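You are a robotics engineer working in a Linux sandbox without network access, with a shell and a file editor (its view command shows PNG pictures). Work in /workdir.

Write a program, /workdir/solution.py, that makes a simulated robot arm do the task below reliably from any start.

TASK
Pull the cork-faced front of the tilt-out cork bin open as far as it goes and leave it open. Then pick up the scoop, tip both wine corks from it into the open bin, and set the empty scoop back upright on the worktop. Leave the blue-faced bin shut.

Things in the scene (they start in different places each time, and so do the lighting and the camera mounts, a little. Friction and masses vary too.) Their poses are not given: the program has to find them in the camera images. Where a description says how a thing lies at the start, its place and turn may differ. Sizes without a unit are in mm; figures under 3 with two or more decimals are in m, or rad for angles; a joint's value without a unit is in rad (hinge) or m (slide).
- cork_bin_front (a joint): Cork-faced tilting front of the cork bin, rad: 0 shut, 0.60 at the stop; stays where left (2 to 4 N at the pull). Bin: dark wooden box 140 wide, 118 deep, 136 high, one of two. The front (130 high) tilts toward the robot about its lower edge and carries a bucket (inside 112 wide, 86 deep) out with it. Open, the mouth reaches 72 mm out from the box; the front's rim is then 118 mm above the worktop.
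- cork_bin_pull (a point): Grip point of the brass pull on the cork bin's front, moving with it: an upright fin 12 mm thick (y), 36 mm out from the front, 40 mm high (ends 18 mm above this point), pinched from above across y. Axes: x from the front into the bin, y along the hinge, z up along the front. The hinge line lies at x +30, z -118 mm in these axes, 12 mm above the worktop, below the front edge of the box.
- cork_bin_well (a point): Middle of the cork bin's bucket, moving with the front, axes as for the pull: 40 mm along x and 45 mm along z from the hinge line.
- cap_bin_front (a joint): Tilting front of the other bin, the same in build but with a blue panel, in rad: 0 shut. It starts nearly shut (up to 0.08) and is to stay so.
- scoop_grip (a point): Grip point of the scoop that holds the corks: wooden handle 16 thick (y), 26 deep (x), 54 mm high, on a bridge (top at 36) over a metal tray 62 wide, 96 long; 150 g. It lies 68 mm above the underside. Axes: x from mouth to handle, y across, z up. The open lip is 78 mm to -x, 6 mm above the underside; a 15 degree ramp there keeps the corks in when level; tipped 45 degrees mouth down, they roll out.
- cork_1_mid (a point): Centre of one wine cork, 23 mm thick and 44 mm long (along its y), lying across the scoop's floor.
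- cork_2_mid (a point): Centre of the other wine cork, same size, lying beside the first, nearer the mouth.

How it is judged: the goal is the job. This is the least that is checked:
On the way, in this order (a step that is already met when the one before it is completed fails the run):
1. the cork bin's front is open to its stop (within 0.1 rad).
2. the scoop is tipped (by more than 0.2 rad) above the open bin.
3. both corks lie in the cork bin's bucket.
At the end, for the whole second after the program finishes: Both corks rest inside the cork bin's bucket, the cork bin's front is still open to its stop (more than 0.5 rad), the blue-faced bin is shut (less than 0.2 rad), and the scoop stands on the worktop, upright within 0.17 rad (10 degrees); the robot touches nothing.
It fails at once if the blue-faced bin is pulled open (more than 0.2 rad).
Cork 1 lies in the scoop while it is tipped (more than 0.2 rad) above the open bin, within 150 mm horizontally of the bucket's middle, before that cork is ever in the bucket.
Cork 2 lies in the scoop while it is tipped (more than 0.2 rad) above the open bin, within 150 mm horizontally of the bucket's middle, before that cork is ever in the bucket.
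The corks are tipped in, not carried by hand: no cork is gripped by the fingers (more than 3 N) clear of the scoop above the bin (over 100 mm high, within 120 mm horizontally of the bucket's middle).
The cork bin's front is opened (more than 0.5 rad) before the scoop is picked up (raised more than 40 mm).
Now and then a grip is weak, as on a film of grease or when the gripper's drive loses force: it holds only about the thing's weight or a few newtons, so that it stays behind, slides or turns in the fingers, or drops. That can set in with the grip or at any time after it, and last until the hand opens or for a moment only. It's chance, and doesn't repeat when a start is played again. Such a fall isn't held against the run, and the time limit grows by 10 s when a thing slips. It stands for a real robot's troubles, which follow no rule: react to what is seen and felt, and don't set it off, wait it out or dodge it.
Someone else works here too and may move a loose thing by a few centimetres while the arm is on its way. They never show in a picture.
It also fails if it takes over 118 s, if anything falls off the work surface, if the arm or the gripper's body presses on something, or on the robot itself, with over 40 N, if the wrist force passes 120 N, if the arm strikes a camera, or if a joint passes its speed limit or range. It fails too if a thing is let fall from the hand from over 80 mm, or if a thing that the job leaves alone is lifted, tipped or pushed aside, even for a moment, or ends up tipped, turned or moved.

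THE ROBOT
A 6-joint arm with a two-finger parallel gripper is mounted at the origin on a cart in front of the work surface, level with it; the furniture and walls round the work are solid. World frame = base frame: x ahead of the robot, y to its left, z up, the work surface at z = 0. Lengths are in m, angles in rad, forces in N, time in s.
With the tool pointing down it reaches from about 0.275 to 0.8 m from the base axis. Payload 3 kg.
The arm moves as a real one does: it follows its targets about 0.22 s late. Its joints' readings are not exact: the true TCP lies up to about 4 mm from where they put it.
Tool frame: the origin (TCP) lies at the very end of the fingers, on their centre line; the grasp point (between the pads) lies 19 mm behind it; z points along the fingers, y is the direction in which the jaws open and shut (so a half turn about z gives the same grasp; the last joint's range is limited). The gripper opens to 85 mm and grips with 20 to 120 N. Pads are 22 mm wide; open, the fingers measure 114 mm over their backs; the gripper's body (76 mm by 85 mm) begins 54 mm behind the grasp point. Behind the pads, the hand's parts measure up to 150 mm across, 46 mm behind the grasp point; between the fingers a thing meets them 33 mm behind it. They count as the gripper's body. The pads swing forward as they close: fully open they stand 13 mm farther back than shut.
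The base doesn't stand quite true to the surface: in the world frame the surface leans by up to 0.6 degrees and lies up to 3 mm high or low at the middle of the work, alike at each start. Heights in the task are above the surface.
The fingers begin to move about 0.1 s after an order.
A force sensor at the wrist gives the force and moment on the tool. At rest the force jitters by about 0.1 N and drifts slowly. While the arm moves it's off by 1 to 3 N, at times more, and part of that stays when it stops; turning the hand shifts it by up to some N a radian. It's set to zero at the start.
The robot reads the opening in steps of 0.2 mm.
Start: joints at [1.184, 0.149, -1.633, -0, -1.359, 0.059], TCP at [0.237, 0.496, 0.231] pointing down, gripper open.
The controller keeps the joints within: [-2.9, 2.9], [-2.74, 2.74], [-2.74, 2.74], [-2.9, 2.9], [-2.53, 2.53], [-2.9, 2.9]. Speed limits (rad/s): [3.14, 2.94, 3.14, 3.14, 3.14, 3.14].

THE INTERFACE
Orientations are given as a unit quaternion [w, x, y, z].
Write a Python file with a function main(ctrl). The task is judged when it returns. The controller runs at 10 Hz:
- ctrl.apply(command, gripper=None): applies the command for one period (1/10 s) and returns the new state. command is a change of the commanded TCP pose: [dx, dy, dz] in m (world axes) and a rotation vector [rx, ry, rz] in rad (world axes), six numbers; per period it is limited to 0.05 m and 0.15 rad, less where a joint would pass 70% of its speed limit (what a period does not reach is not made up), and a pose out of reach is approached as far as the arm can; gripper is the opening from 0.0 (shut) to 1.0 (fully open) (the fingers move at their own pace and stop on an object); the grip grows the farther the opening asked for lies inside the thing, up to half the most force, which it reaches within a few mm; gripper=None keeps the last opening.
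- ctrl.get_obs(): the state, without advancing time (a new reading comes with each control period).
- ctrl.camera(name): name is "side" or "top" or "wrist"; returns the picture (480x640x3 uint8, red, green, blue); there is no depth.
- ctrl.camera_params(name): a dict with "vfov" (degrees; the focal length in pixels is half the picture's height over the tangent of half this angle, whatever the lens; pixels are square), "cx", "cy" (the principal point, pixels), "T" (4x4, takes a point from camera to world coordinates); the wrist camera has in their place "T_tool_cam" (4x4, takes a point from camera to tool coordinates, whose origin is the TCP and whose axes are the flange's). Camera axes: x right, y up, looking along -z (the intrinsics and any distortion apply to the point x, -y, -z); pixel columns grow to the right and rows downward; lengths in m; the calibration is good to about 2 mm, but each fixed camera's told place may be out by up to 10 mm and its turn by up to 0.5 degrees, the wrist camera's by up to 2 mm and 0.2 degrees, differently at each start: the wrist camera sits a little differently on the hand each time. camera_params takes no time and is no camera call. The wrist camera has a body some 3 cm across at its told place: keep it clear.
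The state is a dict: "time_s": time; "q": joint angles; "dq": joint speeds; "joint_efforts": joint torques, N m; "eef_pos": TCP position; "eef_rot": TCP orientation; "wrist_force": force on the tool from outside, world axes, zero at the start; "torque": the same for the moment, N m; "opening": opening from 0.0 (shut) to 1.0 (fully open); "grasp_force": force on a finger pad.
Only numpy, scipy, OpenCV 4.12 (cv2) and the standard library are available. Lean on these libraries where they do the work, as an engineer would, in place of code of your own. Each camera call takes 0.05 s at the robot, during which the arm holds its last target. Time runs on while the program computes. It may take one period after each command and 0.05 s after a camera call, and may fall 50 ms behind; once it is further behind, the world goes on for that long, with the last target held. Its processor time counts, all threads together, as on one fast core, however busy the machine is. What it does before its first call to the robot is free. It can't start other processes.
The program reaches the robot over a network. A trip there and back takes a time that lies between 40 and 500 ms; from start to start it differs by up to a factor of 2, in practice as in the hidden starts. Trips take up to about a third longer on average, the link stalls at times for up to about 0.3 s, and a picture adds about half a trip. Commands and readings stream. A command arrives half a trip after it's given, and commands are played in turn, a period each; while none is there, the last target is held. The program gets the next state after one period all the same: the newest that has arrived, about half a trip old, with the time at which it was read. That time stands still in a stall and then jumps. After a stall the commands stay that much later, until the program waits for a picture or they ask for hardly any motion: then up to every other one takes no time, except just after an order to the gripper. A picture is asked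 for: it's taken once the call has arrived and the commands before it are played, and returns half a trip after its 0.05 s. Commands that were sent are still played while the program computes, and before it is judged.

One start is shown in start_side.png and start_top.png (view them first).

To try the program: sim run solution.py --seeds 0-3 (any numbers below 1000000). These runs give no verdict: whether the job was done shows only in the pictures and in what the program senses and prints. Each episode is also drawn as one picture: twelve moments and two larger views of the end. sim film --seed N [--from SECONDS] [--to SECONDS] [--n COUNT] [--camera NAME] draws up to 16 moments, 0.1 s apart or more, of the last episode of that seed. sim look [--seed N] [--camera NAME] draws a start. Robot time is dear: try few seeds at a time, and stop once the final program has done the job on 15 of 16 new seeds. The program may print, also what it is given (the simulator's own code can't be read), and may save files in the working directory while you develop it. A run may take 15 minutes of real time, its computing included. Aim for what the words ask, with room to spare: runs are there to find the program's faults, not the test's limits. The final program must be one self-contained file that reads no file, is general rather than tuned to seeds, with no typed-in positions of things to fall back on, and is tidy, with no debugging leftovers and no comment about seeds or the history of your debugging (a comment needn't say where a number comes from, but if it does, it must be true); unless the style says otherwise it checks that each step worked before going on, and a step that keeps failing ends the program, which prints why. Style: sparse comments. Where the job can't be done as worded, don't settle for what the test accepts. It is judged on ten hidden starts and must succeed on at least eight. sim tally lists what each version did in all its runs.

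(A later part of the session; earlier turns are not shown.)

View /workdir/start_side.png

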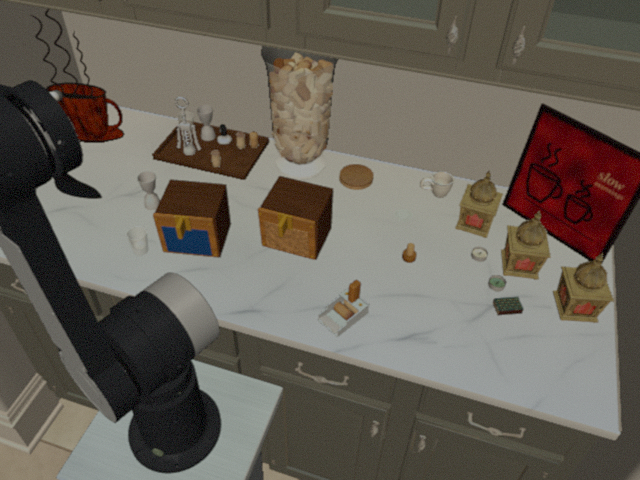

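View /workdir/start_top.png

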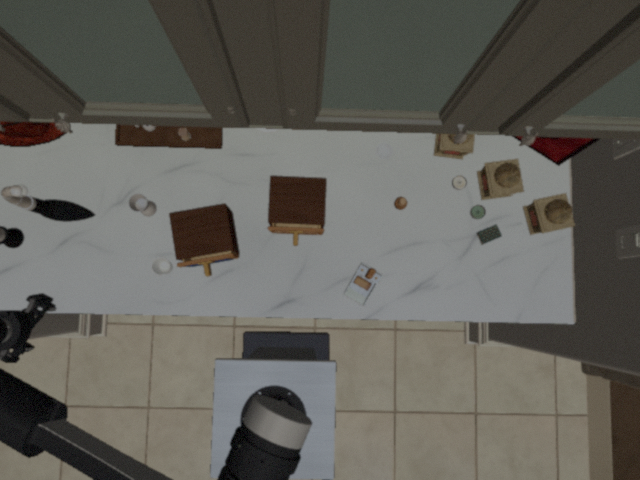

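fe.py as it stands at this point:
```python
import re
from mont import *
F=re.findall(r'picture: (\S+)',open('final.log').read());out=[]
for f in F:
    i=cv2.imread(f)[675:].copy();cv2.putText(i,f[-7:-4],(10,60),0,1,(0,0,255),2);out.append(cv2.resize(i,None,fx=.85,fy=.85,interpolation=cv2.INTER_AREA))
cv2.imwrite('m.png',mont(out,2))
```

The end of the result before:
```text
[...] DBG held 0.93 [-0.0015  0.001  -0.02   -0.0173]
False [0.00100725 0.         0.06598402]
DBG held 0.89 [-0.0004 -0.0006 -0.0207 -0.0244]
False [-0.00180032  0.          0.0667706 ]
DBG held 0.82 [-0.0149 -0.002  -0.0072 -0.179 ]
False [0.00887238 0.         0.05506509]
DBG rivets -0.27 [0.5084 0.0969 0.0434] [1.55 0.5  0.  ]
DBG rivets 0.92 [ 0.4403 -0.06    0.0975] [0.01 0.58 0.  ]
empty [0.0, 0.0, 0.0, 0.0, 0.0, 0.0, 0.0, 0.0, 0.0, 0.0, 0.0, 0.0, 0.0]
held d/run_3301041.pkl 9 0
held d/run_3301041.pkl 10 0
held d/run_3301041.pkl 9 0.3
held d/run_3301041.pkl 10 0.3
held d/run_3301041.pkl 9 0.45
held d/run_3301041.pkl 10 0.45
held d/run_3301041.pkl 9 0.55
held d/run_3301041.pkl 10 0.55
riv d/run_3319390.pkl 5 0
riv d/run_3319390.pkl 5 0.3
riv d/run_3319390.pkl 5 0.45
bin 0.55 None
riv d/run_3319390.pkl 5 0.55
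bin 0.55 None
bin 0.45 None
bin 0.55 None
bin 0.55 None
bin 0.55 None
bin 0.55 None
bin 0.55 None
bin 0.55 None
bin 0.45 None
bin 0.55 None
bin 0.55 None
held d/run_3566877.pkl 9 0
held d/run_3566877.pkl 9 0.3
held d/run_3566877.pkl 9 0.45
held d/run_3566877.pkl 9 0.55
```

```bash
cd /workdir; sed -i 's/abs(blue\[0\] - blue\[1\]) < 0.35/abs(blue[0] - blue[1]) < 0.25/' dbg.py; sed '/print("DBG/d' dbg.py > solution.py; md5sum solution.py; sim run solution.py --seeds 301 | sed 's/(forces smoothed.*limit)//' | tee one.log; grep -q Done one.log && sim run solution.py --seeds 400-407 | sed 's/(forces smoothed.*limit)//' | tee final.log | grep -v -e drawn -e printed; python3 fe.py
```

View /workdir/m.png

```text
33c0c0a97d593fef4a2224a5b2258075  solution.py
seed 301: ran (45.94 s, 0.19 s of it while the program computed)
  peaks : {'wrist_N': 25.25, 'joint_speed': 0.36}
  printed:
    2.3 corks' worth shows in the bucket
    Done: the bin is open, both corks are in it and the scoop is back on the worktop.
seed 301 drawn, picture: /workdir/pics/film_83_301.png
1 run
seed 400: ran (47.93 s, 0.2 s of it while the program computed)
  peaks : {'wrist_N': 29.08, 'joint_speed': 0.35}
    2.2 corks' worth shows in the bucket
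    Done: the bin is open, both corks are in it and the scoop is back on the worktop.
seed 401: ran (51.46 s, 0.22 s of it while the program computed)
  peaks : {'wrist_N': 34.98, 'joint_speed': 0.35}
    2.3 corks' worth shows in the bucket
    Done: the bin is open, both corks are in it and the scoop is back on the worktop.
seed 402: ran (50.01 s, 0.19 s of it while the program computed)
  peaks : {'wrist_N': 41.15, 'joint_speed': 0.28}
    2.2 corks' worth shows in the bucket
    Done: the bin is open, both corks are in it and the scoop is back on the worktop.
seed 403: ran (57.25 s, 0.19 s of it while the program computed)
  peaks : {'wrist_N': 41.04, 'joint_speed': 0.33}
    2.5 corks' worth shows in the bucket
    Done: the bin is open, both corks are in it and the scoop is back on the worktop.
seed 404: ran (50.2 s, 0.19 s of it while the program computed)
  peaks : {'wrist_N': 39.11, 'joint_speed': 0.36}
    2.1 corks' worth shows in the bucket
    Done: the bin is open, both corks are in it and the scoop is back on the worktop.
seed 405: ran (50.29 s, 0.18 s of it while the program computed)
  peaks : {'wrist_N': 22.07, 'joint_speed': 0.33}
    2.9 corks' worth shows in the bucket
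    Done: the bin is open, both corks are in it and the scoop is back on the worktop.
seed 406: ran (51.88 s, 0.36 s of it while the program computed)
  peaks : {'wrist_N': 19.39, 'joint_speed': 0.51}
    2.2 corks' worth shows in the bucket
    Done: the bin is open, both corks are in it and the scoop is back on the worktop.
seed 407: ran (75.98 s, 0.69 s of it while the program computed)
  peaks : {'wrist_N': 27.02, 'joint_speed': 0.41}
    2.3 corks' worth shows in the bucket
    Done: the bin is open, both corks are in it and the scoop is back on the worktop.
8 run
```

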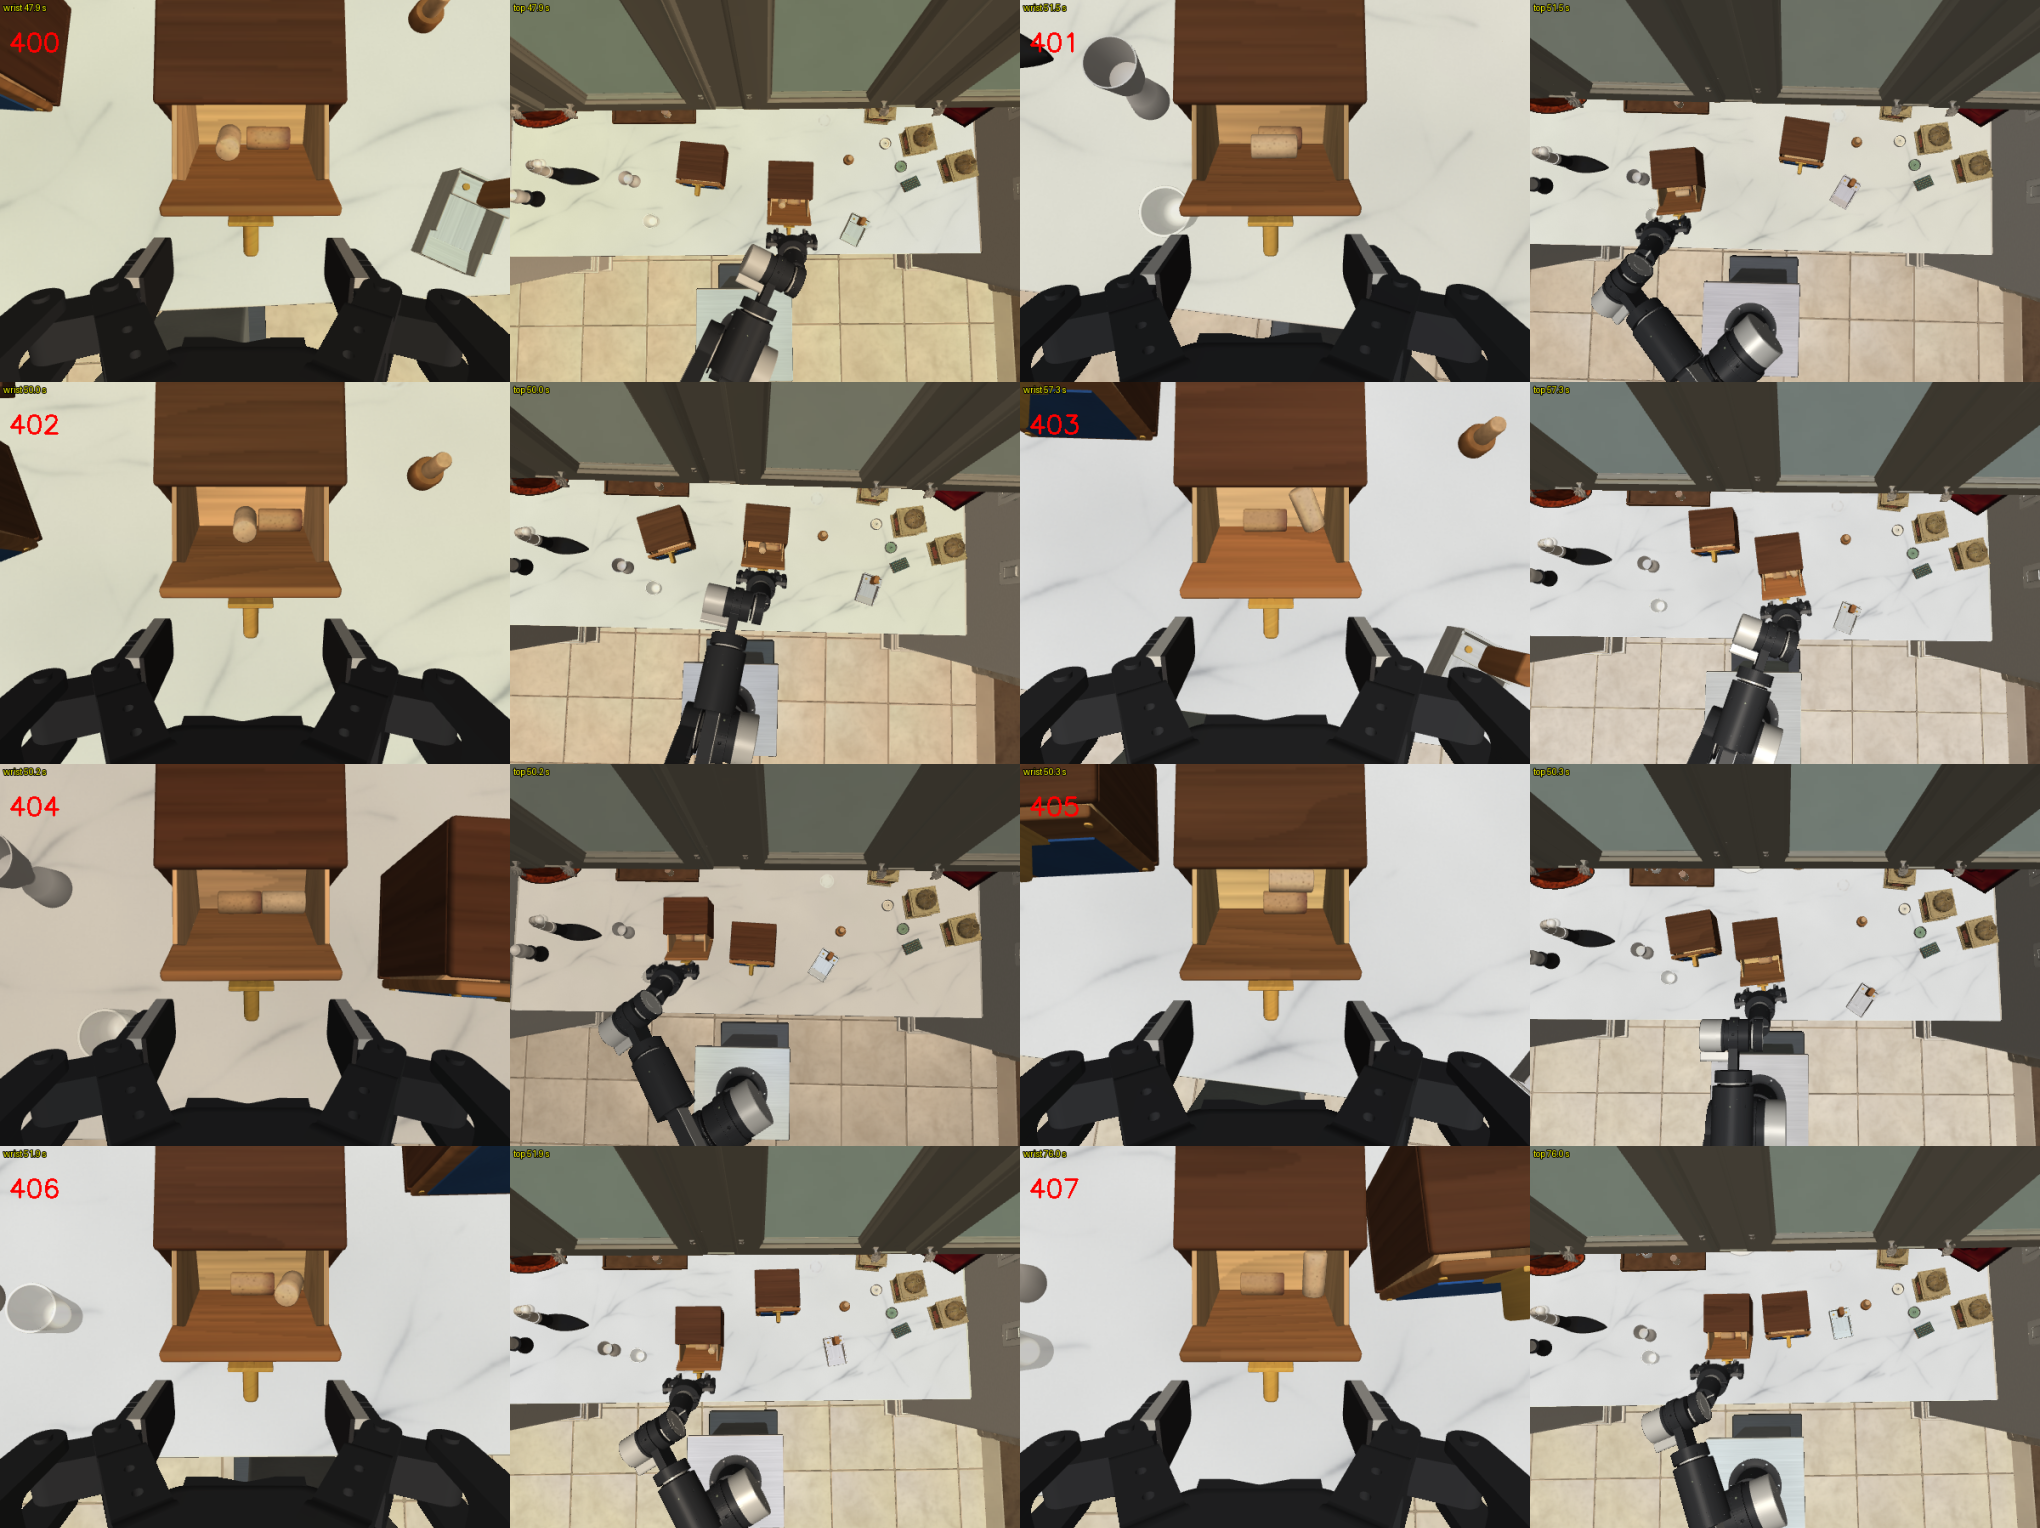

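```bash
cd /workdir; cp $(grep -o '/workdir/pics/.*_407.png' final.log) m2.png; sim run solution.py --seeds 408-415 | sed 's/(forces smoothed.*limit)//' | tee final.log | grep -v -e drawn -e printed; python3 fe.py; sim tally | tail -4; md5sum solution.py; grep -n -i -e DBG -e seed -e 'open(' solution.py
```

View /workdir/m.png

View /workdir/m2.png

```text
seed 408: ran (58.67 s, 0.19 s of it while the program computed)
  peaks : {'wrist_N': 26.57, 'joint_speed': 0.56}
    2.6 corks' worth shows in the bucket
    Done: the bin is open, both corks are in it and the scoop is back on the worktop.
seed 409: ran (56.45 s, 0.28 s of it while the program computed)
  peaks : {'wrist_N': 26.31, 'joint_speed': 0.31}
    2.4 corks' worth shows in the bucket
    Done: the bin is open, both corks are in it and the scoop is back on the worktop.
seed 410: ran (52.22 s, 0.24 s of it while the program computed)
  peaks : {'wrist_N': 25.63, 'joint_speed': 0.34}
    1.8 corks' worth shows in the bucket
    Done: the bin is open, both corks are in it and the scoop is back on the worktop.
seed 411: ran (51.35 s, 0.18 s of it while the program computed)
  peaks : {'wrist_N': 31.28, 'joint_speed': 0.3}
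    2.1 corks' worth shows in the bucket
    Done: the bin is open, both corks are in it and the scoop is back on the worktop.
seed 412: ran (52.09 s, 0.2 s of it while the program computed)
  peaks : {'wrist_N': 42.47, 'joint_speed': 0.35}
    1.7 corks' worth shows in the bucket
    Done: the bin is open, both corks are in it and the scoop is back on the worktop.
seed 413: ran (52.81 s, 0.19 s of it while the program computed)
  peaks : {'wrist_N': 28.66, 'joint_speed': 0.4}
    2.1 corks' worth shows in the bucket
    Done: the bin is open, both corks are in it and the scoop is back on the worktop.
seed 414: ran (52.18 s, 0.53 s of it while the program computed)
  peaks : {'wrist_N': 44.23, 'joint_speed': 0.31}
    2.2 corks' worth shows in the bucket
    Done: the bin is open, both corks are in it and the scoop is back on the worktop.
seed 415: ran (54.04 s, 0.2 s of it while the program computed)
  peaks : {'wrist_N': 25.09, 'joint_speed': 0.46}
    2.3 corks' worth shows in the bucket
    Done: the bin is open, both corks are in it and the scoop is back on the worktop.
8 run
version 27, solution.py: 1 runs, on seeds 204; peak wrist force 24 N, highest fall 57 mm, largest shift of a thing to be left alone 0 mm
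version 28, solution.py: 8 runs, on seeds 300-307; peak wrist force 47 N, highest fall 64 mm, largest shift of a thing to be left alone 0 mm
version 29, dev.py: 1 runs, on seeds 301; peak wrist force 24 N, highest fall 0 mm, largest shift of a thing to be left alone 0 mm
version 30, solution.py as it stands: 17 runs, on seeds 301,400-415; peak wrist force 44 N, highest fall 66 mm, largest shift of a thing to be left alone 0 mm
33c0c0a97d593fef4a2224a5b2258075  solution.py
```

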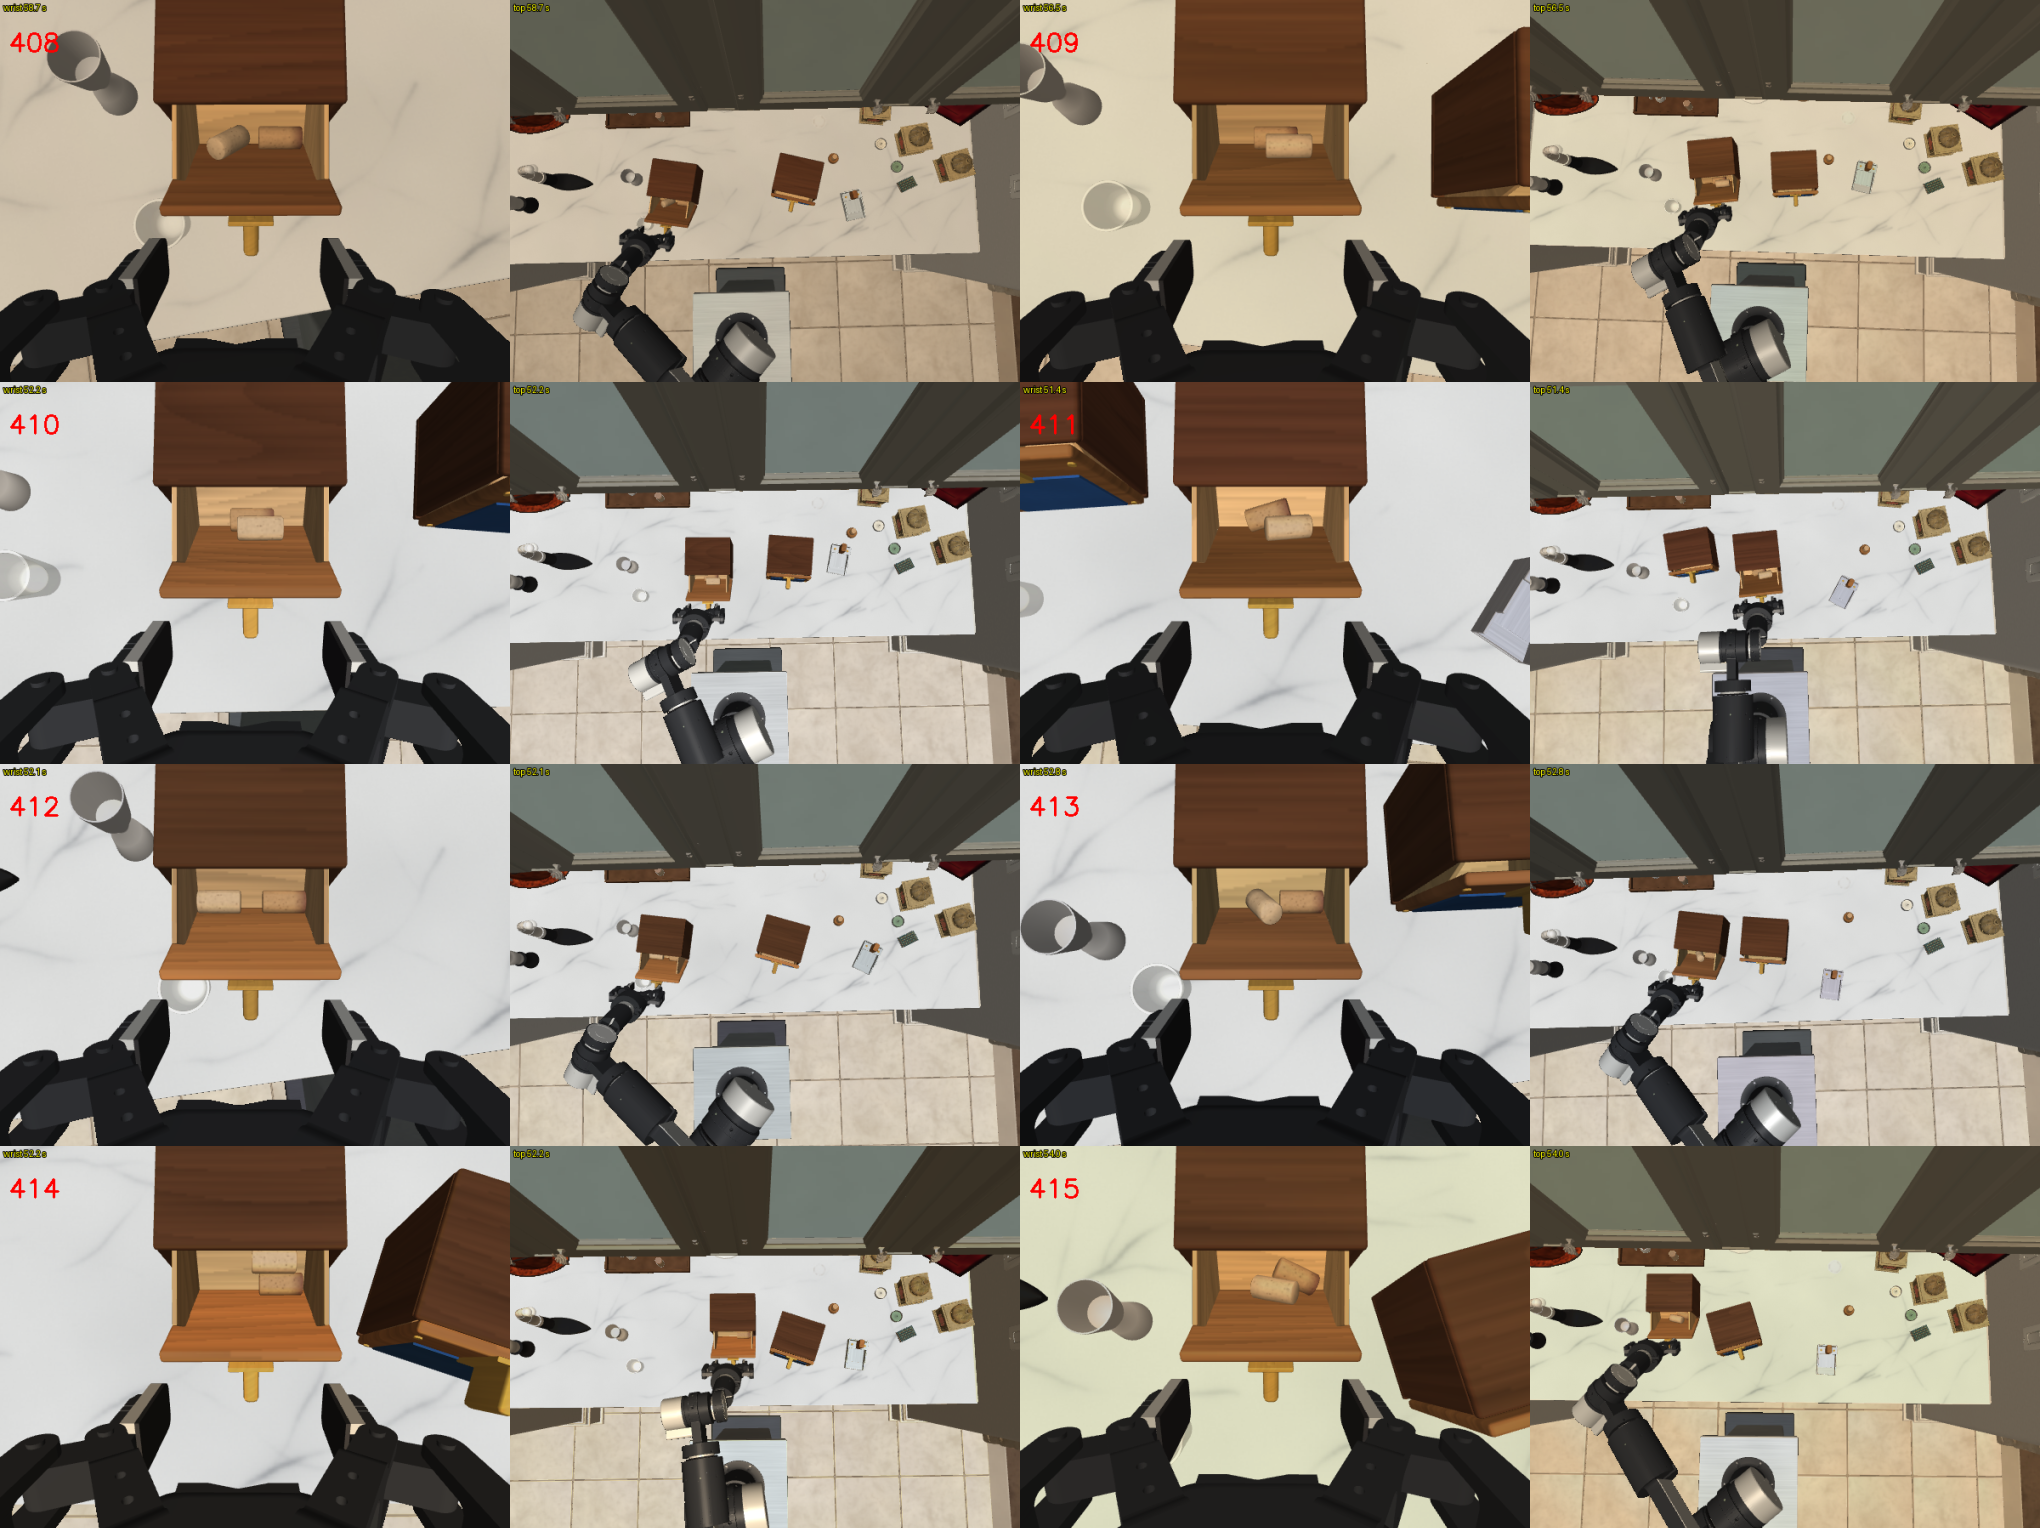

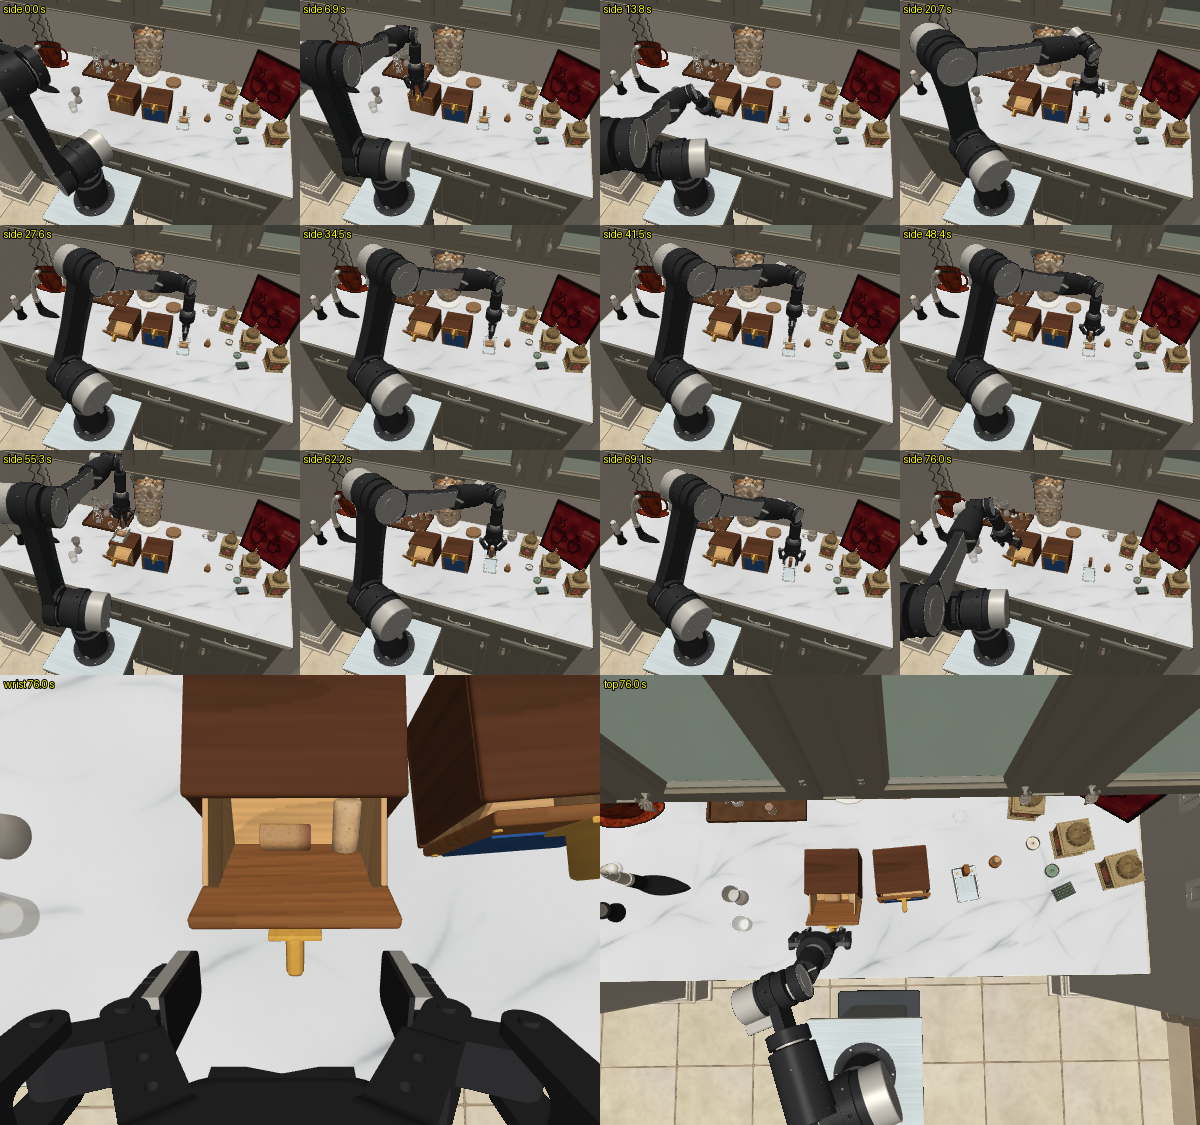

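```bash
cd /workdir; sim tally | cut -c1-230
```

```text
versions 1-18: 46 runs
version 19, dev.py: 1 runs, on seeds 14; peak wrist force 29 N, highest fall 70 mm, largest shift of a thing to be left alone 0 mm
version 20, dev.py: 1 runs, on seeds 1; peak wrist force 28 N, highest fall 44 mm, largest shift of a thing to be left alone 0 mm
version 21, dev.py: 1 runs, on seeds 14; peak wrist force 29 N, highest fall 57 mm, largest shift of a thing to be left alone 0 mm
version 22, dev.py: 1 runs, on seeds 8; peak wrist force 28 N, highest fall 36 mm, largest shift of a thing to be left alone 0 mm
version 23, solution.py: 8 runs, on seeds 100-107; peak wrist force 54 N, highest fall 63 mm, largest shift of a thing to be left alone 0 mm
version 24, dev.py: 3 runs, on seeds 104,106-107; peak wrist force 53 N, highest fall 65 mm, largest shift of a thing to be left alone 0 mm
version 25, solution.py: 10 runs, on seeds 104,106,200-207; peak wrist force 46 N, highest fall 64 mm, largest shift of a thing to be left alone 0 mm
version 26, dev.py: 1 runs, on seeds 204; peak wrist force 1 N, highest fall 0 mm, largest shift of a thing to be left alone 0 mm
version 27, solution.py: 1 runs, on seeds 204; peak wrist force 24 N, highest fall 57 mm, largest shift of a thing to be left alone 0 mm
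version 28, solution.py: 8 runs, on seeds 300-307; peak wrist force 47 N, highest fall 64 mm, largest shift of a thing to be left alone 0 mm
version 29, dev.py: 1 runs, on seeds 301; peak wrist force 24 N, highest fall 0 mm, largest shift of a thing to be left alone 0 mm
version 30, solution.py as it stands: 17 runs, on seeds 301,400-415; peak wrist force 44 N, highest fall 66 mm, largest shift of a thing to be left alone 0 mm
```

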